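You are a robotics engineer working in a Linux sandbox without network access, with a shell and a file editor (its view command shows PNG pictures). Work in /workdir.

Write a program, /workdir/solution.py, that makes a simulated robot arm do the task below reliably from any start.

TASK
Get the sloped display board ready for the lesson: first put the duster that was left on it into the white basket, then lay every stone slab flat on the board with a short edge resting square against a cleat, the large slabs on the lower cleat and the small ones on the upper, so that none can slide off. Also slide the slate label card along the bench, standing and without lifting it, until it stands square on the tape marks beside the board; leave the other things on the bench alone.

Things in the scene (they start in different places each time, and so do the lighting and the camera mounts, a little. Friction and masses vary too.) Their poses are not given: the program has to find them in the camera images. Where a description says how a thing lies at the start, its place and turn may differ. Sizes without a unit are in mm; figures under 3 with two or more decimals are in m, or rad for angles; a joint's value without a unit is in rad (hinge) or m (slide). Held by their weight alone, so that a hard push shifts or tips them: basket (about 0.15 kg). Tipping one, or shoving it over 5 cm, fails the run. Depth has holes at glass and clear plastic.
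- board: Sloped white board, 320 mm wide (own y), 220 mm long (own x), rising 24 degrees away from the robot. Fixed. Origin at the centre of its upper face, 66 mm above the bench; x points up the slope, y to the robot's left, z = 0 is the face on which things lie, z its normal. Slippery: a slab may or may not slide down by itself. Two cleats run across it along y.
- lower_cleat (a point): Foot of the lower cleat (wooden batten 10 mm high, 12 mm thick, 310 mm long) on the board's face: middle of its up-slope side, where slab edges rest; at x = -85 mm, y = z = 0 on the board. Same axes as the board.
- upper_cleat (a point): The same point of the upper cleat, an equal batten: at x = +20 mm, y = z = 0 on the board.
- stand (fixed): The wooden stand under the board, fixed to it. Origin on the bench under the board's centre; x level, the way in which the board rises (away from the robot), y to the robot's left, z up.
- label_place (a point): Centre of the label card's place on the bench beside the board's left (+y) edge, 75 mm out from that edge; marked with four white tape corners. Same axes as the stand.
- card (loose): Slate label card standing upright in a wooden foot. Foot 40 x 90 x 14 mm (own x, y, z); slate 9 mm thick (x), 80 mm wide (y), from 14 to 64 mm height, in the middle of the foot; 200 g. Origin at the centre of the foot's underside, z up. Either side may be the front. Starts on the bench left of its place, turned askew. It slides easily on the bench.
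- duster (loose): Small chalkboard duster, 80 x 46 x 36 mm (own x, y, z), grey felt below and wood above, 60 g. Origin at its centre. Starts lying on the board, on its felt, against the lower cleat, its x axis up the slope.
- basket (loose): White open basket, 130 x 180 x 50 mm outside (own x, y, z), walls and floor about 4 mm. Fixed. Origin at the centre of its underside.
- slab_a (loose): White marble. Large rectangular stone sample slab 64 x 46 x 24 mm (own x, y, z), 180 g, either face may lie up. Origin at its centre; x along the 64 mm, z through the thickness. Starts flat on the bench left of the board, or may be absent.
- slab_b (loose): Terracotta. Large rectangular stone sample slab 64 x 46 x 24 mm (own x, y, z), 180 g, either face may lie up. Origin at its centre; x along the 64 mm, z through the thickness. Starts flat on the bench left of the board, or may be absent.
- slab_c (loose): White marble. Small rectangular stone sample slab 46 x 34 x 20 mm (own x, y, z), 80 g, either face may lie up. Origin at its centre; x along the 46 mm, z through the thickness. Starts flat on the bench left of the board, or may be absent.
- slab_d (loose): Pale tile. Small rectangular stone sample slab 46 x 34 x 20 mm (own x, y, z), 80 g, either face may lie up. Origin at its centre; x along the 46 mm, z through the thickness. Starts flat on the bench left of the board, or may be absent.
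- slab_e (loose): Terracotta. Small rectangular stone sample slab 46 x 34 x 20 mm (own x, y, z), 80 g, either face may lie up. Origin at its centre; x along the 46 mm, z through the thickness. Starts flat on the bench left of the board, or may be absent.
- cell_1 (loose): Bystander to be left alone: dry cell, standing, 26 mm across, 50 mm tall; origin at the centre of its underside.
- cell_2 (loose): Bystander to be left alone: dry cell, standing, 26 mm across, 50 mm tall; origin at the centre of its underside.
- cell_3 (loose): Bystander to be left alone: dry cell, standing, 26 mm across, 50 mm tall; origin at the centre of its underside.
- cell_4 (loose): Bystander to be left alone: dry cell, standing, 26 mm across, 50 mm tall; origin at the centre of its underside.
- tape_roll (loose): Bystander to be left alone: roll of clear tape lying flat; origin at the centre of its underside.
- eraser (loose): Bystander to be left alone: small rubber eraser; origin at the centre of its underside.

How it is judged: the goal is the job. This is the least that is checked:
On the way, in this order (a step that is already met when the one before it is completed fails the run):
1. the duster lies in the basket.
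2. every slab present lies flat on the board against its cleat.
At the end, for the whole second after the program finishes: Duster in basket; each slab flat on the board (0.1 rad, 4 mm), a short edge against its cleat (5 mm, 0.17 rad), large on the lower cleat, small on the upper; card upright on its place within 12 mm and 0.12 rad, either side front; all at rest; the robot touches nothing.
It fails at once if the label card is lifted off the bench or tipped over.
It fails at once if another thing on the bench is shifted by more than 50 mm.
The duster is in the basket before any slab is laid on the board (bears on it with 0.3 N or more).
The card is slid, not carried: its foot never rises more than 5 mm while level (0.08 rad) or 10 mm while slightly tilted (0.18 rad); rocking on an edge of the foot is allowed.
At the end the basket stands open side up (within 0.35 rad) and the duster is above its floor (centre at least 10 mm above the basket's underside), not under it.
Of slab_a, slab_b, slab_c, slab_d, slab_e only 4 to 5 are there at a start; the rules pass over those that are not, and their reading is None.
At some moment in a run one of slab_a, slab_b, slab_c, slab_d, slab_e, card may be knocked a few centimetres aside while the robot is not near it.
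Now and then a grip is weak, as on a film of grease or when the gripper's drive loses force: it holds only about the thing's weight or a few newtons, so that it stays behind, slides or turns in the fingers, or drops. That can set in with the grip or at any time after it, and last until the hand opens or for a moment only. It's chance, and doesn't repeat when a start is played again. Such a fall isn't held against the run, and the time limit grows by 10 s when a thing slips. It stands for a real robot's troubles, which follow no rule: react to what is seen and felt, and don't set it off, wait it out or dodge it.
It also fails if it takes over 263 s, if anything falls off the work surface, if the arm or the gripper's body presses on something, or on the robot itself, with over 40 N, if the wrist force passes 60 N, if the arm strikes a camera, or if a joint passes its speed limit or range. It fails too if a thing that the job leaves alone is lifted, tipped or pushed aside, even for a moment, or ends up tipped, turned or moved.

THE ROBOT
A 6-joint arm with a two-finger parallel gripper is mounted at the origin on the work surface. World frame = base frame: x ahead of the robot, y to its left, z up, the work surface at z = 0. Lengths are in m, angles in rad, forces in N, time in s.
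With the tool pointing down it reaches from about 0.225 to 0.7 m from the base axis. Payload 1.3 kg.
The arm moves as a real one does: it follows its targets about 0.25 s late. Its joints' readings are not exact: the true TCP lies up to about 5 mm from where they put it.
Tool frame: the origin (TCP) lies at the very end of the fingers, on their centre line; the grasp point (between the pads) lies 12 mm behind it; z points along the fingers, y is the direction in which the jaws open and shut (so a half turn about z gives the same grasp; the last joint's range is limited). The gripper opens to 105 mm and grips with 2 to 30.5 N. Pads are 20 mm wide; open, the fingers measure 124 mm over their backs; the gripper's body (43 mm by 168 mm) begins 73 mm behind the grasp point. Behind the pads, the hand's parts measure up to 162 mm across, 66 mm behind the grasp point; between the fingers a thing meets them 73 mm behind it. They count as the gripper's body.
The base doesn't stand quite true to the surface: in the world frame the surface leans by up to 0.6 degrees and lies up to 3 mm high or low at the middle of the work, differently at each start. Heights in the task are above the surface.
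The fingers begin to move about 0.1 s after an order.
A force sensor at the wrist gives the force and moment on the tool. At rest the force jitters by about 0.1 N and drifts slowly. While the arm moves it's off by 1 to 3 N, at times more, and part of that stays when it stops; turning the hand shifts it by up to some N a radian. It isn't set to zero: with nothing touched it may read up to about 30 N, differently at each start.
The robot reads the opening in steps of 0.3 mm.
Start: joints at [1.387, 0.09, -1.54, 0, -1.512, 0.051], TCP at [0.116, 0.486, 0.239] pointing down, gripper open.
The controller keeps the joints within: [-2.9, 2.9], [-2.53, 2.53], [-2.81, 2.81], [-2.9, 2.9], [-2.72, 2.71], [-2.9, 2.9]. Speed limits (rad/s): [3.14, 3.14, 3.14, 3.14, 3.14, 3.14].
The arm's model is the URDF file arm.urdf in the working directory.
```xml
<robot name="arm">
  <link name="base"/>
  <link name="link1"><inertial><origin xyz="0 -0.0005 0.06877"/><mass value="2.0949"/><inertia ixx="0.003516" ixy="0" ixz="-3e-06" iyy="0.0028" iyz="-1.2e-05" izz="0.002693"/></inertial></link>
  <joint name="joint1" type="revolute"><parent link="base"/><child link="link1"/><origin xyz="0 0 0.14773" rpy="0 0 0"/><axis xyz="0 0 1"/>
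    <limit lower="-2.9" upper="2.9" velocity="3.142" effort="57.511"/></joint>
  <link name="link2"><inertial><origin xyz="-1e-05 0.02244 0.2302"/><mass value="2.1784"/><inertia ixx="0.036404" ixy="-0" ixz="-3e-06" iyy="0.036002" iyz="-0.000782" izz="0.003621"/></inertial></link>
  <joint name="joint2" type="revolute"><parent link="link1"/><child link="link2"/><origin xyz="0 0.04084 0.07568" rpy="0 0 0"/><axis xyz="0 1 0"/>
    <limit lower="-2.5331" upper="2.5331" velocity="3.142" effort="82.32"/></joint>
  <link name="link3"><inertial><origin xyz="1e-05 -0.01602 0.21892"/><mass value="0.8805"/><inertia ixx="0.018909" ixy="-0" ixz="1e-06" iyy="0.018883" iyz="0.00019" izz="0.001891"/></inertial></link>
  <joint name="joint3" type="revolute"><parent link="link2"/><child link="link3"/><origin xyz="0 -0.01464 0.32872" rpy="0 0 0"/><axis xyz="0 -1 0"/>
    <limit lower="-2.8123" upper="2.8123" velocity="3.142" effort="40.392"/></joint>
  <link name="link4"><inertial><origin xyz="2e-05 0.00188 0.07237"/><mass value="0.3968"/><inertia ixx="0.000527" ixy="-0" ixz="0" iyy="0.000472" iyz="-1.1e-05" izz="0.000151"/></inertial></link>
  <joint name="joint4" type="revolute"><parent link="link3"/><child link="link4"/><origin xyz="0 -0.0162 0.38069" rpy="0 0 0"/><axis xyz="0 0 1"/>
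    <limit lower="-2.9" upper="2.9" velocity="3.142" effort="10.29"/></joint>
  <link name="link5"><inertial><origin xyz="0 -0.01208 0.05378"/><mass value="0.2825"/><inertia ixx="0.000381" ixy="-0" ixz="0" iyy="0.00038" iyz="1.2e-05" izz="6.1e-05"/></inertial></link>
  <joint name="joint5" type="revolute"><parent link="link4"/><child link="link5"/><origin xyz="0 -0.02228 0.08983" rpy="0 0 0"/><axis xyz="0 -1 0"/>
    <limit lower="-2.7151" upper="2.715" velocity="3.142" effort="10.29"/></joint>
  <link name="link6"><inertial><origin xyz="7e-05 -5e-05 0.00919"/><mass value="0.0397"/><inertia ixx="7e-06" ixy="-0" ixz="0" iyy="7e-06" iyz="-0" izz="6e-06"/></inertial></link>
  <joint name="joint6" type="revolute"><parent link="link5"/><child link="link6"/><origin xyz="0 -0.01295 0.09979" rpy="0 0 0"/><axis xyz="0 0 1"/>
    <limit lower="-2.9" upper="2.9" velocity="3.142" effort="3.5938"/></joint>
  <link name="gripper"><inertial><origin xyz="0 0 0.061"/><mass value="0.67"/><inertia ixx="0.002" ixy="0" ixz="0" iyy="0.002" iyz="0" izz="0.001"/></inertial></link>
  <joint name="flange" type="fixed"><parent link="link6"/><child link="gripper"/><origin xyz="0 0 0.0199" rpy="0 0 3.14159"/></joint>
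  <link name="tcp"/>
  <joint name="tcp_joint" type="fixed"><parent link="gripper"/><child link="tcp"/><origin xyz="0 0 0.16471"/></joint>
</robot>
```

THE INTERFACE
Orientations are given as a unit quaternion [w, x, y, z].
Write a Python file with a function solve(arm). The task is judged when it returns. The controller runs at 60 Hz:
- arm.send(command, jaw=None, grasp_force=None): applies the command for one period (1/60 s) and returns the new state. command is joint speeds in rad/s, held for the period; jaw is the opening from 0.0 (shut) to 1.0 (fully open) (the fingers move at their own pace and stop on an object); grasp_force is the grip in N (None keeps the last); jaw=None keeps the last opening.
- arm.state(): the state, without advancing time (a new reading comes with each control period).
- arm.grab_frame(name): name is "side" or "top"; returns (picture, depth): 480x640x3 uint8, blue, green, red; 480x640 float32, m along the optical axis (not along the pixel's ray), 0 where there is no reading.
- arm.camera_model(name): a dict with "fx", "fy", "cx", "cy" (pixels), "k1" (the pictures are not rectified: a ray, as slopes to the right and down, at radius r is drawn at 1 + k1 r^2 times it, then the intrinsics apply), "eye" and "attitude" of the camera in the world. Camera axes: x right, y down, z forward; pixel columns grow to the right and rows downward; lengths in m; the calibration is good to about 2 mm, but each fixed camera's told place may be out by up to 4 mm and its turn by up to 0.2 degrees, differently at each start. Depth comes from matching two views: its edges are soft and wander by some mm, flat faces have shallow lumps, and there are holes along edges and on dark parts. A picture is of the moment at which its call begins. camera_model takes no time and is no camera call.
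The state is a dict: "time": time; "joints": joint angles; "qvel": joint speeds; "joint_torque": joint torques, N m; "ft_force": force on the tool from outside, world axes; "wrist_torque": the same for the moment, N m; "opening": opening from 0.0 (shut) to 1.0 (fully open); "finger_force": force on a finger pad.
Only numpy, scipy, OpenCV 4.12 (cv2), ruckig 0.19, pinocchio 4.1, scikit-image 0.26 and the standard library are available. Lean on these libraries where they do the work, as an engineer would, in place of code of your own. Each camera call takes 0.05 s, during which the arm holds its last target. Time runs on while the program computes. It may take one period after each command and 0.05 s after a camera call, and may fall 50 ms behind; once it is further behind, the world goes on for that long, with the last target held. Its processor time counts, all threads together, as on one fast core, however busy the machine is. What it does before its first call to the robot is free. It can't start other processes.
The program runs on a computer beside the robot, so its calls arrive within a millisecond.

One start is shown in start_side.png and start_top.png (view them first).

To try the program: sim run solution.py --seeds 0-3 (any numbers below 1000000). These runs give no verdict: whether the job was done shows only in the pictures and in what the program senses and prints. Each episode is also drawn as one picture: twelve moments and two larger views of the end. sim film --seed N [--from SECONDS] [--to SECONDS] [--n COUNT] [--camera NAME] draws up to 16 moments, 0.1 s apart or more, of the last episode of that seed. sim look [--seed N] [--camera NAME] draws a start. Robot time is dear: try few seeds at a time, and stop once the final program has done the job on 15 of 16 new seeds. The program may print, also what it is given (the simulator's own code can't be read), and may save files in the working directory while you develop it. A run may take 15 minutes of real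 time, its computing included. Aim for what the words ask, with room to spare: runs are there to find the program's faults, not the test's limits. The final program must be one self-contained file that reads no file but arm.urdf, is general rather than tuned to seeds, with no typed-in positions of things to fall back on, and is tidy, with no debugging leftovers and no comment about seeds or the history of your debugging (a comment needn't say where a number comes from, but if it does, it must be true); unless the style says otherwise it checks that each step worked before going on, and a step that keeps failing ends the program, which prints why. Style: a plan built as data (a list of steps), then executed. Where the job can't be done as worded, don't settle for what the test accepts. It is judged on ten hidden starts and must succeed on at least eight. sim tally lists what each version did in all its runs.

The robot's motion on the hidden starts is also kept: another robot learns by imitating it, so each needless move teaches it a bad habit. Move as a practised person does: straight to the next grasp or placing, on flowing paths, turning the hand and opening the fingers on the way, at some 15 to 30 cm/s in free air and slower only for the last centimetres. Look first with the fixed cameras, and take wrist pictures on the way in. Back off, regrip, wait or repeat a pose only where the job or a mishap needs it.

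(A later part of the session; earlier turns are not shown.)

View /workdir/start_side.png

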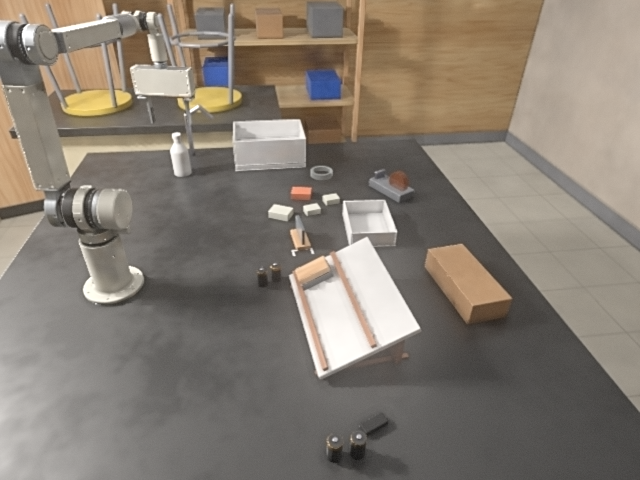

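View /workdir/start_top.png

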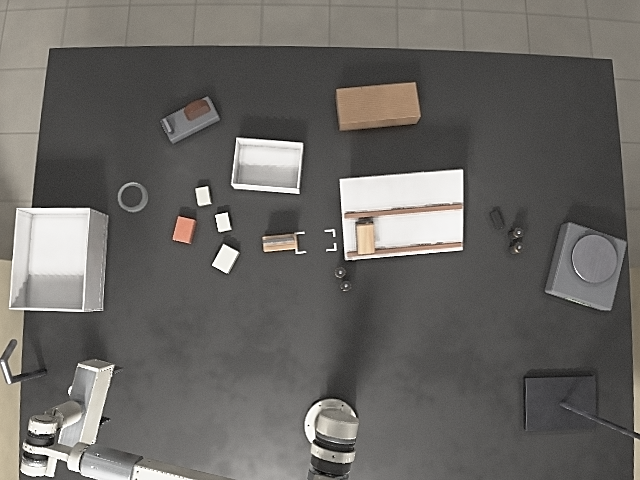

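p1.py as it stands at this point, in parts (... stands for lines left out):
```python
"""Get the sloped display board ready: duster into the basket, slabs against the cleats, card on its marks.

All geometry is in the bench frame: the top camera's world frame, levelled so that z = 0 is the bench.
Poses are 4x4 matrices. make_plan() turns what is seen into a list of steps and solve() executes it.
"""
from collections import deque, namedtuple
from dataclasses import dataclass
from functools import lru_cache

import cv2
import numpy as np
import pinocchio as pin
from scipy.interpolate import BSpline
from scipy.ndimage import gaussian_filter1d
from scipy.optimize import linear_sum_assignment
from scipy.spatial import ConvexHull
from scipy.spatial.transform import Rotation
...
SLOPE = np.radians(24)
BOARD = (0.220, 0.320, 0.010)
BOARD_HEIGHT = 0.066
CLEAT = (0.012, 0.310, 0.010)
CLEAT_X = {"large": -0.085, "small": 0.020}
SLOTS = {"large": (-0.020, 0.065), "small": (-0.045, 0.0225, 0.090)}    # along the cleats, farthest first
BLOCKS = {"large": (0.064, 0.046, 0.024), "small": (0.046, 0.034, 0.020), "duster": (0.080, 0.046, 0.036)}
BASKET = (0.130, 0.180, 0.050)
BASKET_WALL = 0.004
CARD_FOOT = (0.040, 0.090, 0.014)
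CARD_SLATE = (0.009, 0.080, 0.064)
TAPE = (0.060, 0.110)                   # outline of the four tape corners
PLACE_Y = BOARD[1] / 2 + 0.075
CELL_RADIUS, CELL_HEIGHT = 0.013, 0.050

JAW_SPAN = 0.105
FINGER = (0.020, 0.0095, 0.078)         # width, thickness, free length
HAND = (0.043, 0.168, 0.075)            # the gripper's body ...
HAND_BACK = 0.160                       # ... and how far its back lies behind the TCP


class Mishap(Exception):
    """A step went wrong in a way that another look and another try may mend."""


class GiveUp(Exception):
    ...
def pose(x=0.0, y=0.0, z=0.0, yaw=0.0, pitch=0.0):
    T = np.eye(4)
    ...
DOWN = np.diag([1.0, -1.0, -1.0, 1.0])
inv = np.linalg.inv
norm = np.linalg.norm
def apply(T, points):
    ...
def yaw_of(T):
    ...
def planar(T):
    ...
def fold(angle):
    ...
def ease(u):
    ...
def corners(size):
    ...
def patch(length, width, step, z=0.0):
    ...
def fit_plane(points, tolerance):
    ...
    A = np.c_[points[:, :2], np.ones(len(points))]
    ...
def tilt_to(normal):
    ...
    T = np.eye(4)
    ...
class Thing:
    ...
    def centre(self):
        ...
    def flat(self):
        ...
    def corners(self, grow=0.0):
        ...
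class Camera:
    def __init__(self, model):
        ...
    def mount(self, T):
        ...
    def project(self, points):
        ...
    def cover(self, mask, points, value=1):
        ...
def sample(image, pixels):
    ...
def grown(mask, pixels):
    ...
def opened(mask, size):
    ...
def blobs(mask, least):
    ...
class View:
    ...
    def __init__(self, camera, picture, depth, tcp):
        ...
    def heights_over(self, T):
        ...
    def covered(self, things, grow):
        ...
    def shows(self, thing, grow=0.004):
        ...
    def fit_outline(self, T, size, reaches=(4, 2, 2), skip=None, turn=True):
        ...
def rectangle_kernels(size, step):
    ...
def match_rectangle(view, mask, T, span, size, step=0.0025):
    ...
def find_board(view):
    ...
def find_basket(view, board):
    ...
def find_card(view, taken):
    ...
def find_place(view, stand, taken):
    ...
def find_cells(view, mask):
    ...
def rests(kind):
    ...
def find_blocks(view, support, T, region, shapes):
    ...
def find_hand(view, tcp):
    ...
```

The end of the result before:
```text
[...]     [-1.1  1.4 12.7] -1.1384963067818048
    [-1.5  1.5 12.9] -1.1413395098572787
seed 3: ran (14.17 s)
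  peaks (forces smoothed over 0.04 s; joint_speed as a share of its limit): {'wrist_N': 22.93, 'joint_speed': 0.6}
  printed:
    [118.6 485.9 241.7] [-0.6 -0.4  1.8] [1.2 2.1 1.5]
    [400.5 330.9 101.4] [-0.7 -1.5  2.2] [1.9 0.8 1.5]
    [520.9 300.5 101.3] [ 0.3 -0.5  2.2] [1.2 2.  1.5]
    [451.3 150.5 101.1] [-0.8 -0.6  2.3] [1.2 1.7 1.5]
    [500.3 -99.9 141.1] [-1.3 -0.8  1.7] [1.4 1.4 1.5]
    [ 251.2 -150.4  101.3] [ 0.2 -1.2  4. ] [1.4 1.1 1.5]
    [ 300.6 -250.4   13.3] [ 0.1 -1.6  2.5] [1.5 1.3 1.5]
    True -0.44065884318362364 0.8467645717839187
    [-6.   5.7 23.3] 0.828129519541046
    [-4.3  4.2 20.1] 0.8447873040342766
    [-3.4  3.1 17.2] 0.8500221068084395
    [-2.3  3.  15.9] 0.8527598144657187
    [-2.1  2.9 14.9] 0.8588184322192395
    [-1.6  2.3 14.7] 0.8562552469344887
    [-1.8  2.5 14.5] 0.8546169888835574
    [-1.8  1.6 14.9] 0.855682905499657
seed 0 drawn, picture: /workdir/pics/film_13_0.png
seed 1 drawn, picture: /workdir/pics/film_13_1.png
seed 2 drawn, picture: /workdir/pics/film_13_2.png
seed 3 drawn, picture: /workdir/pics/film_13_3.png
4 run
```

```bash
cd /workdir; sed -i 's/^HAND_BACK = 0.160 /HAND_BACK = 0.1647/' p1.py
cat > p3.py <<'E'


# ---------------------------------------------------------------- what is where

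GRID = 0.002                            # cell of the bench maps
GRID_ORIGIN, GRID_SHAPE = np.array([0.0, -0.6]), (650, 480)


def grid_pixels(points):
    return (points[..., :2] - GRID_ORIGIN) / GRID


def top_points(thing):
    """Points on the upper surfaces of a thing."""
    if thing.kind == "basket":
        rim = patch(BASKET[0] - 0.002, BASKET[1] - 0.002, 0.004, BASKET[2])
        local = rim[(abs(rim[:, :2]) > np.array(BASKET[:2]) / 2 - 0.003).any(1)]
    elif thing.kind == "card":
        local = np.vstack([patch(*size[:2], 0.004, size[2]) for size in (CARD_FOOT, CARD_SLATE)])
    else:
        local = patch(*thing.size[:2], 0.004, thing.size[2])
    return apply(thing.T, local)


class Scene:
    """The poses of everything on the bench, kept up to date from the top camera."""

    def __init__(self, robot):
        self.robot = robot
        self.top, self.side = (Camera(robot.arm.camera_model(name)) for name in ("top", "side"))
        frame = robot.arm.grab_frame("top")
        view = View(self.top, *frame, robot.measured())
        a, b, c = fit_plane(view.points[view.near & (abs(view.z) < 0.015)][::7], 0.003)
        levelled = inv(pose(z=c) @ tilt_to([-a, -b, 1]))
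        for camera in (self.top, self.side):
            camera.mount(levelled @ camera.T)
        robot.rebase(levelled)
        view = View(self.top, *frame, robot.measured())
        self.hand_weight = 0.1 * np.eye(3)
        self.register(view)

        self.stand = find_board(view)
        self.face = self.stand @ pose(z=BOARD_HEIGHT, pitch=-SLOPE)
        self.board = Thing("board", self.face @ pose(z=-BOARD[2]), BOARD)
        self.cleats = [Thing("cleat", self.face @ pose(x - CLEAT[0] / 2), CLEAT) for x in CLEAT_X.values()]
        self.basket = find_basket(view, self.board)
        self.card = self.basket and find_card(view, [self.board, self.basket])
        if not self.card:
            raise GiveUp("the basket or the card is not to be seen")
        self.basket_start = self.basket.T
        self.clutter = np.zeros(view.z.shape, bool)
        self.blocks = (self.blocks_on("board", view, {BLOCKS["duster"]: "duster"})
                       + self.blocks_on("bench", view, {BLOCKS[kind]: kind for kind in CLEAT_X}))
        kinds = [block.kind for block in self.blocks]
        if kinds.count("duster") != 1 or kinds.count("large") > 2 or kinds.count("small") > 3 or len(kinds) < 5:
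            raise GiveUp(f"expected the duster and four or five slabs, but saw {kinds}")
        self.duster = self.blocks[0]
        self.laid = {}                  # slab -> the pose in which it was left against its cleat
        self.place = find_place(view, self.stand, self.things())
        self.map_bystanders(view)

    def things(self):
        return [self.board, *self.cleats, self.basket, self.card, *self.blocks]

    def map_bystanders(self, view):
        """Everything else that stands on the bench, as points. Clear plastic shows as a patch of depth holes."""
        other = ~view.covered(self.things(), 0.009) & ~view.hidden
        self.cells = [np.r_[centre, 0] for centre in
                      find_cells(view, view.near & ~view.hidden & ~view.covered(self.things(), 0.003))]
        disc = patch(2 * CELL_RADIUS, 2 * CELL_RADIUS, 0.002, CELL_HEIGHT)
        disc = disc[norm(disc[:, :2], axis=1) <= CELL_RADIUS + 3e-4]
        raised = opened(view.valid & (view.z > 0.01) & (view.x > 0.1) & other, 3)
        glass = opened(view.holes & other, 3)
        self.clutter = grown(raised | glass, 2)
        raised &= ~view.covered([Thing("cell", pose(*cell), (0.026, 0.026, CELL_HEIGHT)) for cell in self.cells], 0.007)
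        eye, rays = self.top.T[:3, 3], self.top.rays[glass]
        points = np.vstack([view.points[raised], eye + rays * (0.025 - eye[2]) / rays[:, 2:],
                            *(cell + disc for cell in self.cells)])
        self.bystanders = points[(norm(points[:, :2], axis=1) < 0.9) & (points[:, 0] > 0.1)]

    def blocks_on(self, support, view, shapes):
        if support == "board":
            T = self.face
            region = view.covered([Thing("over", T, (*BOARD[:2], 0.03))], 0.005)
        elif support == "basket":
            T = self.basket.T @ pose(z=BASKET_WALL)
            region = view.covered([Thing("inside", T @ pose(z=0.035), (*BASKET[:2], 0))], -0.010)
        else:
            T = np.eye(4)
            region = (view.near & view.light & ~self.clutter & ~view.covered([self.board, self.basket], 0.003)
                      & ~view.covered([self.card, Thing("slate", self.card.T, CARD_SLATE)], 0.002))
        return find_blocks(view, support, T, region & view.valid & ~view.hidden, shapes)

    def picture(self):
        frame = self.robot.arm.grab_frame("top")
        return View(self.top, *frame, self.robot.measured())

    def register(self, view):
        """Correct the base's pose so that joints and camera agree on where the hand is."""
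        offset, weight = find_hand(view, self.robot.measured())
        if norm(offset) < 0.016:
            self.hand_weight = 0.4 * self.hand_weight + weight + 0.02 * np.eye(3)
            self.robot.rebase(pose(*np.linalg.solve(self.hand_weight, weight @ offset)) @ self.robot.base)

    def update(self, view):
        """Take in a picture. What the arm hides is taken to be where it was. Returns the things that are missing."""
        missing = []
        if view.shows(self.basket):
            self.basket.T = (find_basket(view, self.board) or self.basket).T
        card = find_card(view, [self.board, self.basket])
        if card and view.shows(card):
            self.card.T = card.T
        elif view.shows(self.card):
            missing.append(self.card)
        if self.place is None:
            self.place = find_place(view, self.stand, self.things())
        kinds = [kind for kind in BLOCKS if kind != "duster" or self.duster.support != "basket"]
        shapes = {size: kind for kind in kinds for size in rests(kind)}
        seen = self.blocks_on("bench", view, shapes) + self.blocks_on("board", view, shapes)
        seen += self.blocks_on("basket", view, {size: kind for kind in BLOCKS for size in rests(kind)})
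        for kind in BLOCKS:
            known = [block for block in self.blocks if block.kind == kind]
            found = [block for block in seen if block.kind == kind and view.shows(block)]
            cost = np.array([[np.sqrt(norm(a.centre - b.centre)) for b in found] for a in known])
            pairs = dict(zip(*linear_sum_assignment(cost.reshape(len(known), len(found)))))
            for i, block in enumerate(known):
                if i in pairs:
                    self.sighted(block, found[pairs[i]])
                elif view.shows(block, 0.008):
                    missing.append(block)
        return missing

    def sighted(self, block, seen):
        if block in self.laid:
            x, y, yaw = planar(inv(block.T) @ seen.T)
            if seen.flat and abs(x) < 0.010 and abs(y) < 0.015 and abs(fold(yaw)) < 0.25:
                return
            del self.laid[block]
        block.T, block.size, block.support = seen.T, seen.size, seen.support

    def has_left(self, thing):
        """A glance with the side camera, which looks under the hand: is the bench bare where the thing was?"""
        _, depth = self.robot.arm.grab_frame("side")
        size = (0, CARD_SLATE[1] - 0.016, 0.045) if thing is self.card else np.subtract(thing.size, [0.012, 0.012, 0])
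        spots = apply(thing.T, patch(size[0], size[1], 0.004, size[2]))
        columns, rows = np.clip(np.round(self.side.project(spots)).astype(int), 0, [639, 479]).T
        beyond = depth[rows, columns] - apply(self.side.T_inv, spots)[:, 2]
        return np.mean(beyond > 1.3 * size[2])

    def obstacles(self, without=()):
        return np.vstack([self.bystanders, *(top_points(t) for t in self.things() if t not in without)])

    def height_map(self, without=()):
        """The highest point within 8 mm of each cell."""
        points = self.obstacles(without)
        cells = np.clip(np.round(grid_pixels(points)).astype(int), 0, np.array(GRID_SHAPE[::-1]) - 1)
        heights = np.zeros(GRID_SHAPE, "f4")
        order = np.argsort(points[:, 2])
        heights[cells[order, 1], cells[order, 0]] = points[order, 2]
        return cv2.dilate(heights, cv2.getStructuringElement(cv2.MORPH_ELLIPSE, (9, 9)))

    def room_map(self, without=()):
        """Signed distance from each cell to the nearest thing on the bench."""
        taken = np.zeros(GRID_SHAPE, "u1")
        cells = np.clip(np.round(grid_pixels(self.bystanders)).astype(int), 0, np.array(GRID_SHAPE[::-1]) - 1)
        taken[cells[:, 1], cells[:, 0]] = 1
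        taken = cv2.morphologyEx(taken, cv2.MORPH_CLOSE, np.ones((3, 3), "u1"))
        for thing in self.things():
            if thing not in without and thing.support == "bench" and thing.kind != "cleat":
                outline = np.round(grid_pixels(thing.corners(-GRID / 2)) * 8).astype(np.int32)
                cv2.fillConvexPoly(taken, cv2.convexHull(outline), 1, shift=3)
        outside, inside = (cv2.distanceTransform(m, cv2.DIST_L2, 5) for m in (1 - taken, taken))
        return (outside - inside + taken - 0.5) * GRID


# ---------------------------------------------------------------- planning moves

Grasp = namedtuple("Grasp", "tool opening width room")
AMPLE = 0.010           # more room than this beside a finger is no better
FLIGHT = spline_basis(7, 90)
SLIDE = spline_basis(6, 36)


def hand_room(points, T, opening):
    """Sideways room between the points and the open hand, on its way in along its own axis to pose T."""
    x, y, z = abs((local := apply(inv(T), points))[:, 0]), abs(local[:, 1]), local[:, 2]
    fingers = np.maximum(x - FINGER[0] / 2, abs(y - (opening + FINGER[1]) / 2) - FINGER[1] / 2)[z < 0.002]
    body = np.maximum(x - HAND[0] / 2, y - HAND[1] / 2)[z < 0.007 - FINGER[2]]
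    return min(fingers.min(initial=1.0), body.min(initial=1.0))


def best_grasp(robot, points, frames, width, near_yaw, gaps=(0.011, 0.008, 0.005)):
    """The roomiest grasp at one of the frames (z up, jaws along y); earlier frames are preferred."""
    points = points[norm(points[:, :2] - np.mean([T[:2, 3] for T in frames], 0), axis=1) < 0.2]
    options = []
    for rank, T in enumerate(frames):
        close = points[(abs(apply(inv(T), points)[:, :2]) < [0.04, 0.1]).all(1)]
        for gap in gaps:
            for side in {0.0, gap - gaps[-1], gaps[-1] - gap}:
                at, opening = T @ pose(y=side), width + 2 * gap
                room = min(hand_room(close, at @ DOWN, opening), gap - abs(side), AMPLE)
                options.append((room - 4e-4 * rank + 0.01 * gap - 0.1 * abs(side), at, opening, room))
        if max(option[3] for option in options) >= min(AMPLE, gaps[0]) and robot.reaches(tool_vector(T, near_yaw)):
            break
    for _, at, opening, room in sorted(options, key=lambda option: -option[0]):
        if robot.reaches(tool := tool_vector(at, near_yaw)):
            return Grasp(tool, opening, width, room)
    raise GiveUp("a thing lies out of the arm's reach")


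def block_grasp(robot, scene, block, near_yaw, without=(), endwise=False, lean=0.0):
    """Fingers on the long sides of a block (or on its ends), their tips well clear of what it lies on."""
    height = max(0.007, block.size[2] - 0.020) if not lean else max(0.012, block.size[2] / 2 - 0.004)
    spots = [(0, 0)] + [(x * block.size[endwise], z) for z in (0, 0.006) for x in (0, 0.12, -0.12, 0.22, -0.22)][1:]
    turn = pose(yaw=np.pi / 2 * endwise)
    frames = [block.T @ turn @ pose(x, 0, height + z, pitch=lean) for x, z in spots]
    return best_grasp(robot, scene.obstacles([block, *without]), frames, block.size[not endwise], near_yaw)


def flight(start, goal, heights, opening, load=None, straight=(0.03, 0.03)):
    """A rounded path that leaves and arrives along the fingers' axis and is no higher than it has to be.

    load is an array of tool-frame points on the underside of what is carried.
    """
    tips = [patch(FINGER[0], FINGER[1], 0.01) + [0, side * (width + FINGER[1]) / 2, 0]
            for side in (-1, 1) for width in opening]
    probes = np.vstack([*tips, patch(HAND[0], HAND[1], 0.015, -FINGER[2]), np.empty((0, 3)) if load is None else load])
    share = FLIGHT @ [0, 0, 0, 0.5, 1, 1, 1]
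    sweep = norm((goal - start)[:2]) + 0.05 * norm((goal - start)[3:])
    airborne = np.minimum(share, 1 - share) * sweep > 0.004
    attitudes = start[3:] + share[:, None] * (goal - start)[3:]
    turns = Rotation.from_rotvec(np.c_[attitudes[:, 1:], 0 * share]) * Rotation.from_euler("z", attitudes[:, :1])
    offsets = np.einsum("nij,pj->npi", turns.as_matrix(), probes * [1, -1, -1])
    lifts = np.array([straight[0], 0.0, straight[1]])
    for _ in range(60):
        a, b = backwards(start) * lifts[0], backwards(goal) * lifts[2]
        middle = (start + a + goal + b) / 2 + [0, 0, lifts[1] + 0.04 * sweep, 0, 0, 0]
        path = FLIGHT @ [start, start + a / 2, start + a, middle, goal + b, goal + b / 2, goal]
        points = path[:, None, :3] + offsets
        margin = 0.004 + 0.012 * np.minimum(np.minimum(share, 1 - share) * sweep / 0.02, 1)
        short = ((sample(heights, grid_pixels(points)) - points[..., 2]).max(1) + margin) * airborne
        if short.max() <= 0:
            return path
        where = share[short.argmax()]
        pull = np.array([max(1 - 1.6 * where, 0), 2 * min(where, 1 - where), max(1.6 * where - 0.6, 0)])
        lifts += pull * max(0.7 * short.max(), 0.003)
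    raise Mishap("there is no free path for the hand")


def outline(size, step=0.008):
    points = patch(size[0], size[1], step)
    return points[(abs(points[:, :2]) > np.array(size[:2]) / 2 - 1e-6).any(1), :2]


def room_around(room, rim, poses):
    """Least room about an outline at each of the (x, y, yaw) poses."""
    c, s = np.cos(poses[..., 2:]), np.sin(poses[..., 2:])
    points = np.stack([poses[..., :1] + c * rim[:, 0] - s * rim[:, 1],
                       poses[..., 1:2] + s * rim[:, 0] + c * rim[:, 1]], -1)
    return sample(room, grid_pixels(points.reshape(-1, len(rim), 2))).min(1).reshape(poses.shape[:-1])


def slide_path(room, start, goal):
    """A smooth (x, y, yaw) path for the card between the other things, by the cross-entropy method; or None."""
    rim, rng = outline(CARD_FOOT, 0.011), np.random.default_rng(0)
    ends = room_around(room, rim, np.array([start, goal]))
    scale = np.array([1, 1, 0.05])
    best = (np.inf, None)

    def rate(paths):
        from_ends = norm((paths[..., None, :] - [paths[0, 0], paths[0, -1]]) * scale, axis=-1)
        allowed = (ends + 0.3 * from_ends).min(-1)
        free = room_around(room, rim, paths)
        steps = np.diff(paths, axis=1) * scale
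        cost = (norm(steps, axis=-1).sum(1) + 2 * norm(np.diff(steps, axis=1), axis=-1).sum(1)
                + 20 * np.maximum(np.minimum(allowed, 0.016) - free, 0).mean(1))
        breach = np.maximum(np.minimum(allowed - 0.002, 0.006) - free, 0)
        return cost + 30 * breach.max(1) + 100 * breach.mean(1), breach.max(1) == 0

    turn = fold(goal[2] - start[2])
    for spread in (0.025, 0.06, 0.12):
        for yaw in (turn, turn - np.copysign(np.pi, turn))[:1 if spread < 0.05 else 2]:
            mean = start + np.array([0, 1 / 9, 1 / 3, 2 / 3, 8 / 9, 1])[:, None] * np.r_[(goal - start)[:2], yaw]
            sigma = np.array([0, 0.6, 1, 1, 0.6, 0])[:, None] * [spread, spread, min(12 * spread, 0.7)]
            for _ in range(5 if spread < 0.05 else 10):
                controls = mean + sigma * rng.normal(size=(120, 6, 3)) * (np.arange(120) > 0)[:, None, None]
                cost, clear = rate(paths := SLIDE @ controls)
                elite = controls[np.argsort(cost)[:12]]
                mean, sigma = elite.mean(0), 0.3 * sigma + 0.7 * elite.std(0)
                i = np.where(clear, cost, np.inf).argmin()
                if clear[i] and cost[i] < best[0]:
                    best = cost[i], paths[i]
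        if best[1] is not None:
            return best[1]
    return None


def card_goal(scene, room, stray):
    """The (x, y, yaw) on the marks, off centre only as far as a neighbour demands, and the room there."""
    shifts = patch(2 * stray, 2 * stray, 0.001)
    shifts = shifts[norm(shifts, axis=1) <= stray]
    poses = np.c_[apply(scene.place, shifts)[:, :2], np.full(len(shifts), yaw_of(scene.place))]
    free = room_around(room, outline(CARD_FOOT, 0.004), poses)
    i = np.argmax(np.minimum(free, 0.005) - 0.4 * norm(shifts, axis=1))
    return poses[i], free[i]


def basket_goal(scene, card_at):
    """The least shift of the basket that lets the card get to (x, y, yaw) card_at, or None."""
    basket, start = scene.basket, planar(scene.basket.T)
    rim, room = outline(BASKET), scene.room_map([basket])
    shifts = patch(2 * BASKET_SHIFT, 2 * BASKET_SHIFT, 0.003)
    shifts = shifts[norm(shifts, axis=1) <= BASKET_SHIFT]
    poses = np.vstack([planar(scene.basket_start) + shifts + [0, 0, yaw] for yaw in np.linspace(-0.3, 0.3, 7)])
    foot = apply(pose(*card_at[:2], yaw=card_at[2]), patch(*CARD_FOOT[:2], 0.01))[:, :2] - poses[:, None, :2]
    c, s = np.cos(poses[:, 2:]), np.sin(poses[:, 2:])
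    gap = np.maximum(abs(c * foot[..., 0] + s * foot[..., 1]) - BASKET[0] / 2,
                     abs(c * foot[..., 1] - s * foot[..., 0]) - BASKET[1] / 2).min(1)
    poses, gap = poses[gap > 0.002], gap[gap > 0.002]
    if not len(poses):
        return None
    free = room_around(room, rim, start + np.linspace(0.25, 1, 4)[:, None, None] * (poses - start)).min(0)
    cost = (norm((poses - start)[:, :2], axis=1) + 0.08 * abs(poses[:, 2] - start[2])
            + 4 * np.maximum(0.011 - gap, 0) + 2 * np.maximum(0.01 - free, 0))
    cost[free < min(0.004, room_around(room, rim, start[None])[0] - 0.001)] = np.inf
    now = basket.T
    for _ in range(3):
        goal = poses[cost.argmin()]
        if np.isinf(cost.min()):
            break
        basket.T = pose(*goal[:2], yaw=goal[2])
        path = slide_path(scene.room_map([scene.card]), planar(scene.card.T), card_at)
        basket.T = now
        if path is not None:
            return goal
        cost[norm((poses - goal)[:, :2], axis=1) < 0.02] = np.inf
    return None


# ---------------------------------------------------------------- the steps

LOOKOUT = np.array([0.26, 0.03, 0.13])  # from here the arm hides nothing that matters from the top camera
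BASKET_SHIFT = 0.043                    # the basket must stay within 5 cm of where it stood
CARD_STRAY = 0.008                      # this far off centre, the card's foot is still within the tape's outline
BLOCK_GRIP, SLIDE_GRIP = 12.0, 12.0


class Job:
    """The actions from which a plan is made. Each checks its own outcome and raises Mishap if that is wrong."""

    def __init__(self, arm):
        self.robot = Robot(arm)
        self.scene = Scene(self.robot)
        self.card_set = False

    # -- looking

    def look(self):
        """Look from where the arm is; go to the lookout only if something has gone missing."""
        if self.scene.update(self.scene.picture()):
            self.robot.await_opening()
            self.survey()

    def survey(self):
        """Look with the arm out of the way."""
        robot, scene = self.robot, self.scene
        if norm(robot.tool[:3] - LOOKOUT) > 0.02:
            self.fly(np.r_[LOOKOUT, np.clip(robot.tool[3], -2, 2), 0, 0], robot.jaw, arrive=0.0)
            robot.wait(LAG_TICKS // 2)
        for _ in range(4):
            if not (missing := scene.update(scene.picture())):
                return
            robot.wait(15)
        raise GiveUp("cannot find, or not in a state to be handled: " + ", ".join(thing.kind for thing in missing))

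    # -- moving

    def fly(self, goal, opening, arrive=0.03, target=None):
        """Empty-handed move; the fingers take their next opening on the way."""
        robot = self.robot
        start = robot.tool
        path = flight(start, goal, self.scene.height_map(), (robot.jaw, opening), straight=(0.03, arrive))
        tools = timed(path)
        robot.await_opening()
        glanced = target is None or target.support != "bench"
        for tool in tools:
            if norm((tool - start)[:3]) > 0.035 or norm((tool - goal)[:3]) < 0.06:
                robot.jaw = opening
            robot.follow([tool])
            if not glanced and norm((tool - goal)[:3]) < 0.06:
                glanced = True
                if (bare := self.scene.has_left(target)) > 0.35:
                    robot.brake()
                    raise Mishap(f"the {target.kind} has moved")
                print("   bare", round(bare, 2))  #DBG

    def seize(self, thing, grasp, grip):
        """Close the fingers on a thing, and use that moment of rest to register the hand with the camera."""
        robot = self.robot
        if grasp.room < 0.002:
            raise Mishap(f"there is no room for the fingers beside the {thing.kind}")
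        self.fly(grasp.tool, grasp.opening, target=thing)
        robot.wait(3)
        robot.move_jaws(0.0, grip)
        robot.wait(6)
        self.scene.register(self.scene.picture())
        robot.await_grip(grasp.width)
        held = inv(tool_pose(robot.tool)) @ thing.T
        print("   seize", thing.kind, "t=%.1f room %.1f" % (robot.state["time"], grasp.room * 1e3), "held", held[:3, 3] * 1e3, robot.opening * 1e3, robot.state["finger_force"])  #DBG
        return held

    def pick(self, block, grasp):
        """Returns the block's pose in the hand, where the fingers have centred it."""
        held = self.seize(block, grasp, BLOCK_GRIP)
        held[1, 3] = 0.0
        self.scene.laid.pop(block, None)
        return held

    def carry(self, block, held, goal, size=None):
        """Carry a block until the tool is at goal, arriving at creeping speed."""
        robot = self.robot
        load = apply(held, np.vstack([patch(*block.size[:2], 0.01, z) for z in (0, block.size[2])]))
        path = flight(robot.tool, goal, self.scene.height_map([block]), [robot.opening], load, (0.03, 0.025))
        tools = timed(path, end_speed=CREEP)
        landing = norm((tools - goal)[:, :3], axis=1) < 0.025
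        robot.follow(tools[~landing])
        robot.follow(tools[landing], limit=30.0)

    def release(self, width, gap=0.007):
        self.robot.move_jaws(width + 2 * gap)

    # -- the job's own steps

    def stow_duster(self):
        robot, scene, duster = self.robot, self.scene, self.scene.duster
        held = self.pick(duster, block_grasp(robot, scene, duster, yaw_of(scene.stand)))
        floor = scene.basket.T @ pose(z=BASKET_WALL)
        points = scene.obstacles([duster])
        spots = [floor @ pose(y=y, z=-0.0) for y in (0, 0.015, -0.015, 0.03, -0.03)]
        frames = [T @ pose(z=held[2, 3]) for T in spots]
        drop = best_grasp(robot, points, frames, duster.size[1], robot.tool[3], gaps=(0.011,))
        goal = tool_pose(drop.tool) @ pose(-held[0, 3])
        self.carry(duster, held, tool_vector(goal @ DOWN @ pose(z=0.004), drop.tool[3]))
        robot.feel(-backwards(robot.tool), 0.004, lambda force, _: force[2] > 2.0)
        self.release(duster.size[1])
        duster.T, duster.support = tool_pose(robot.tool) @ held, "basket"
        self.look()

    def free_slot(self, slab):
        """The first place along the slab's cleat with room for it and for the fingers."""
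        scene, size = self.scene, BLOCKS[slab.kind]
        others = [top_points(b) for b in scene.blocks if b.support == "board" and b is not slab]
        others = apply(inv(scene.face), np.vstack([*others, np.empty((0, 3))]))
        x = CLEAT_X[slab.kind] + size[0] / 2
        row = others[abs(others[:, 0] - x - 0.008) < size[0] / 2 + 0.012, 1]
        for y in (*SLOTS[slab.kind], *np.arange(-0.12, 0.121, 0.01)):
            if abs(row - y).min(initial=1.0) > size[1] / 2 + FINGER[1] + 0.015:
                return scene.face @ pose(x, y)
        raise Mishap("there is no room left on the cleat")

    def lay_slab(self, slab):
        robot, scene = self.robot, self.scene
        if slab in scene.laid:
            return
        yaw = yaw_of(scene.stand)
        if not slab.flat or (grasp := block_grasp(robot, scene, slab, yaw)).room < 0.003:
            self.resettle(slab)
            grasp = block_grasp(robot, scene, slab, yaw)
        slot = self.free_slot(slab)
        held = self.pick(slab, grasp)
        gap, hover = 0.008, 0.005
        self.carry(slab, held, tool_vector(slot @ pose(gap - held[0, 3], 0, held[2, 3] + hover), yaw))
        normal, uphill = (np.r_[scene.face[:3, axis], 0, 0, 0] for axis in (2, 0))
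        t0 = robot.state["time"]  #DBG
        if not robot.feel(-normal, hover + 0.007, lambda f, gone: f @ normal[:3] > 2.5):
            raise Mishap("the slab did not meet the board")
        t1, p1 = robot.state["time"], apply(inv(slot), (tool_pose(robot.tool) @ held)[:3, 3])  #DBG
        robot.tick(robot.tool + 0.001 * normal)
        if not robot.feel(-uphill, gap + 0.012, lambda f, gone: f @ uphill[:3] > 3.5 + 0.7 * max(f @ normal[:3], 0)):
            raise Mishap("the slab did not meet the cleat")
        print("   lay t %.2f %.2f %.2f" % (t0, t1, robot.state["time"]), p1 * 1e3, apply(inv(slot), (tool_pose(robot.tool) @ held)[:3, 3]) * 1e3)  #DBG
        self.release(slab.size[1])
        slab.T, slab.support, scene.laid[slab] = slot, "board", slot
        self.look()

    def resettle(self, slab):
        """Put a slab that stands on edge, or is hemmed in, flat on a free piece of bench."""
        robot, scene, size = self.robot, self.scene, BLOCKS[slab.kind]
        lean = 0.0 if slab.flat else 0.65
        grasps = []
        for sign in (1, -1)[:2 if lean else 1]:
            try:
                grasps.append(block_grasp(robot, scene, slab, robot.tool[3], endwise=True, lean=sign * lean))
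            except GiveUp:
                pass
        if not grasps:
            raise GiveUp("a slab lies out of the arm's reach")
        grasp = max(grasps, key=lambda g: g.room)
        held = inv(tool_pose(grasp.tool)) @ slab.T
        turned = pose(pitch=0.0)
        if lean:
            turned = pose(pitch=np.pi / 2 * np.sign((inv(held)[:3, :3] @ [0, 0, -1]) @ (inv(held)[:3, :3] @ [0, 0, 0])))
        raise GiveUp("todo")

    def slide(self, thing, frames, width, path):
        """Pinch an upright wall of the thing and slide the thing along an (x, y, yaw) path on the bench."""
        robot, scene = self.robot, self.scene
        turn = path[-1, 2] - path[0, 2]
        near = np.clip(robot.tool[3], -1.7 - turn, 2.3 - turn)
        if abs(turn) > 1.0:
            near = np.clip(near, -0.7 - turn, 1.3 - turn)
        grasp = best_grasp(robot, scene.obstacles([thing]), frames, width, near, gaps=(0.010, 0.007))
        held = self.seize(thing, grasp, SLIDE_GRIP)
        offset = apply(inv(thing.T), robot.tool[:3])
        squeeze = apply(inv(tool_pose(robot.tool)), min(frames, key=lambda T: norm(T[:3, 3] - grasp.tool[:3]))[:3, 3])
        offset += thing.T[:3, :3].T @ tool_pose(robot.tool)[:3, 1] * squeeze[1]
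        tools = np.array([np.r_[apply(pose(x, y, yaw=yaw), offset), robot.tool[3] + yaw - path[0, 2], 0, 0]
                          for x, y, yaw in path])
        share = np.linspace(0, 1, len(tools))[:, None]
        tools += (robot.tool - tools[0]) * (1 - ease(share))
        tools[:, 2] = robot.tool[2] - 0.001 * ease(3 * share[:, 0])
        f0 = robot.force()  #DBG
        for i, tool in enumerate(timed(FINE @ tools, 0.15)):
            robot.follow([tool], limit=14.0)
            if i % 8 == 0: print("    ", robot.force() - f0, robot.measured()[2, 3] * 1e3)  #DBG
        robot.wait(LAG_TICKS - 3)
        self.release(width, 0.009)
        thing.T = pose(*path[-1, :2], yaw=path[-1, 2])

    def clear_marks(self):
        """If the basket stands on the tape marks, ease it off them."""
        scene, basket = self.scene, self.scene.basket
        if scene.place is None:
            raise GiveUp("the tape marks are not to be seen")
        goal, free = card_goal(scene, scene.room_map([scene.card, basket]), CARD_STRAY)
        if free < 0.0025:
            raise GiveUp("a thing that must be left alone stands on the tape marks")
        room = scene.room_map([scene.card])
        near_goal, free = card_goal(scene, room, 0.004)
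        if free > 0.002 and slide_path(room, planar(scene.card.T), near_goal) is not None:
            return
        if room_around(room, outline(CARD_FOOT, 0.004), goal[None])[0] > 0.002:
            if slide_path(room, planar(scene.card.T), goal) is not None:
                return
        target = basket_goal(scene, goal)
        if target is None:
            raise GiveUp("the basket blocks the tape marks and would have to go more than 5 cm")
        print(f"easing the basket {norm((target - planar(basket.T))[:2]) * 1e3:.0f} mm aside, off the tape marks")
        a, b = (BASKET[0] - BASKET_WALL) / 2, (BASKET[1] - BASKET_WALL) / 2
        frames = [basket.T @ pose(x, y, 0.028, yaw) for x, y, yaw in (
            (0, b, 0), (0, -b, 0), (-a, 0.05, np.pi / 2), (-a, -0.05, np.pi / 2), (-a, 0, np.pi / 2))]
        before = basket.T
        self.slide(basket, frames, BASKET_WALL, np.linspace(planar(basket.T), target, len(SLIDE)))
        scene.duster.T = basket.T @ inv(before) @ scene.duster.T
        self.look()

    def slide_card(self):
        scene, card = self.scene, self.scene.card
        room = scene.room_map([card])
        goal, free = card_goal(scene, room, CARD_STRAY)
        path = slide_path(room, planar(card.T), goal) if free > 0.001 else None
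        if path is None:
            raise Mishap("there is no free way for the card")
        frames = [card.T @ pose(0, y, CARD_FOOT[2] + 0.009, np.pi / 2) for y in (0, 0.012, -0.012)]
        self.slide(card, frames, CARD_SLATE[0], path)

    def card_is_set(self):
        scene = self.scene
        if scene.place is None:
            return False
        goal, free = card_goal(scene, scene.room_map([scene.card, scene.basket]), CARD_STRAY)
        x, y, yaw = planar(inv(scene.place) @ scene.card.T)
        leeway = norm(goal[:2] - scene.place[:2, 3])
        print("   card", x * 1e3, y * 1e3, fold(yaw) * 1e3, leeway * 1e3)  #DBG
        return np.hypot(x, y) < min(0.007 + leeway, 0.010) and abs(fold(yaw)) < 0.07


FINE = spline_basis(len(SLIDE), 120)
Step = namedtuple("Step", "name action args")


def make_plan(job):
    """The steps that are still to be done, given what has been seen."""
    robot, scene = job.robot, job.scene
    plan = []
    if scene.duster.support != "basket":
        plan.append(Step("put the duster into the basket", job.stow_duster, ()))
    loose = [block for block in scene.blocks if block.kind in CLEAT_X and block not in scene.laid]
    gone = []
    while loose:                        # strays on the board first, then the nearest slab with room for the fingers
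        rooms = {slab: block_grasp(robot, scene, slab, 0.0, gone).room for slab in loose}
        slab = max(loose, key=lambda s: (s.support == "board", min(rooms[s], 0.008), -s.T[1, 3]))
        plan.append(Step(f"lay {slab.kind} slab {scene.blocks.index(slab)}", job.lay_slab, (slab,)))
        loose.remove(slab)
        gone.append(slab)
    if not job.card_is_set():
        plan.append(Step("make room on the tape marks", job.clear_marks, ()))
        plan.append(Step("slide the card onto the marks", job.slide_card, ()))
    if plan:
        plan.append(Step("look the work over", job.survey, ()))
    return plan


def execute(job, tries=4):
    """Run plans until nothing is left to do. After a mishap, look again and plan anew."""
    started = Counter()
    while plan := make_plan(job):
        for step in plan:
            started[step.name] += 1
            print(f"{job.robot.state['time']:6.1f} s  {step.name}")
            try:
                step.action(*step.args)
            except Mishap as mishap:
                print(f"{job.robot.state['time']:6.1f} s  mishap: {mishap}")
                if started[step.name] >= tries:
                    raise GiveUp(f"'{step.name}' keeps failing: {mishap}") from None
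                job.recover()
                break


def solve(arm):
    try:
        execute(Job(arm))
        print("done")
    except GiveUp as reason:
        print(f"stopped: {reason}")
E
python3 - <<'E'
s=open('/workdir/p3.py').read()
s=s.replace('''    # -- moving
''','''    def recover(self):
        """Let go, get clear and look."""
        self.robot.move_jaws(max(self.robot.opening + 0.012, 0.02))
        self.survey()

    # -- moving
''')
open('/workdir/p3.py','w').write(s)
E
sed -i 's/from collections import deque/from collections import Counter, deque/' p1.py
cat > dbg_tail.py <<'E'


import pickle as _pk, time as _tm
np.set_printoptions(precision=1, suppress=True, linewidth=160)
_solve = solve
class _Rec:
    def __init__(s, arm): s.a = arm; s.frames = []; s.log = []
    def __getattr__(s, n): return getattr(s.a, n)
    def grab_frame(s, n):
        f = s.a.grab_frame(n); s.frames.append((n, s.a.state(), f)); return f
    def send(s, *a):
        st = s.a.send(*a); s.log.append((a, st)); return st
def solve(arm):
    r = _Rec(arm)
    try: _solve(r)
    finally:
        m = {n: arm.camera_model(n) for n in ("top", "side")}
        name = "data/run_%d.pkl" % (abs(m["top"]["eye"][1]) * 1e7 + m["top"]["eye"][0] * 1e7)
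        _pk.dump((m, r.frames, r.log), open(name, "wb")); print(name)
E
cat > mk.sh <<'E'
cat p1.py p2.py p3.py dbg_tail.py > dev.py
cat p1.py p2.py p3.py | grep -v '#DBG' > solution.py
E
sh mk.sh; cat > t2.py <<'E'
import sys,time,lib0
from solution import *
np.set_printoptions(precision=1,suppress=True,linewidth=170)
class Fake:
    def __init__(s,d):s.d=d
    def state(s):return s.d['s']
    def camera_model(s,n):return s.d[n+'_m']
    def grab_frame(s,n):return s.d[n][0]
if __name__=='__main__':
  for i,d in enumerate(lib0.load()):
    t=time.process_time()
    try:
        j=Job(Fake(d));t1=time.process_time();p=make_plan(j);t2=time.process_time();sc=j.scene
        m=sc.update(sc.picture());t3=time.process_time()
        print(i,np.diff([t,t1,t2,t3])*1e3,[b.kind[0] for b in sc.blocks],m,len(sc.cells),np.array([block_grasp(j.robot,sc,b,0).room for b in sc.blocks])*1e3,np.array([sc.has_left(b) for b in sc.blocks[1:]+[sc.card]])*100)
    except GiveUp as e:print(i,e)
E
export OMP_NUM_THREADS=1 OPENBLAS_NUM_THREADS=1; python3 t2.py
```

```text
0 expected the duster and four or five slabs, but saw ['duster', 'large', 'large', 'large', 'large', 'large', 'large', 'large', 'small', 'small', 'small']
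1 [236.4  41.4 207. ] ['d', 'l', 'l', 's', 's', 's'] [] 4 [10. 10. 10. 10. 10. 10.] [0. 0. 0. 0. 0. 0.]
2 expected the duster and four or five slabs, but saw ['duster', 'large', 'large', 'large', 'large', 'large', 'large', 'small', 'small', 'small']
3 expected the duster and four or five slabs, but saw ['duster', 'large', 'large', 'large', 'large', 'large', 'large', 'large', 'small', 'small', 'small']
4 expected the duster and four or five slabs, but saw ['duster', 'large', 'large', 'large', 'large', 'large', 'large', 'small', 'small', 'small']
5 [219.   29.3 189. ] ['d', 'l', 's', 's', 's'] [] 4 [10. 10. 10. 10. 10.] [ 0.  12.9  8.6  1.4  0. ]
6 expected the duster and four or five slabs, but saw ['duster', 'large', 'large', 'large', 'large', 'large', 'large', 'small', 'small', 'small']
7 [232.2  42.7 215.3] ['d', 'l', 'l', 's', 's', 's'] [] 4 [10. 10. 10. 10. 10. 10.] [0.7 0.  0.  0.  0.  0. ]
```

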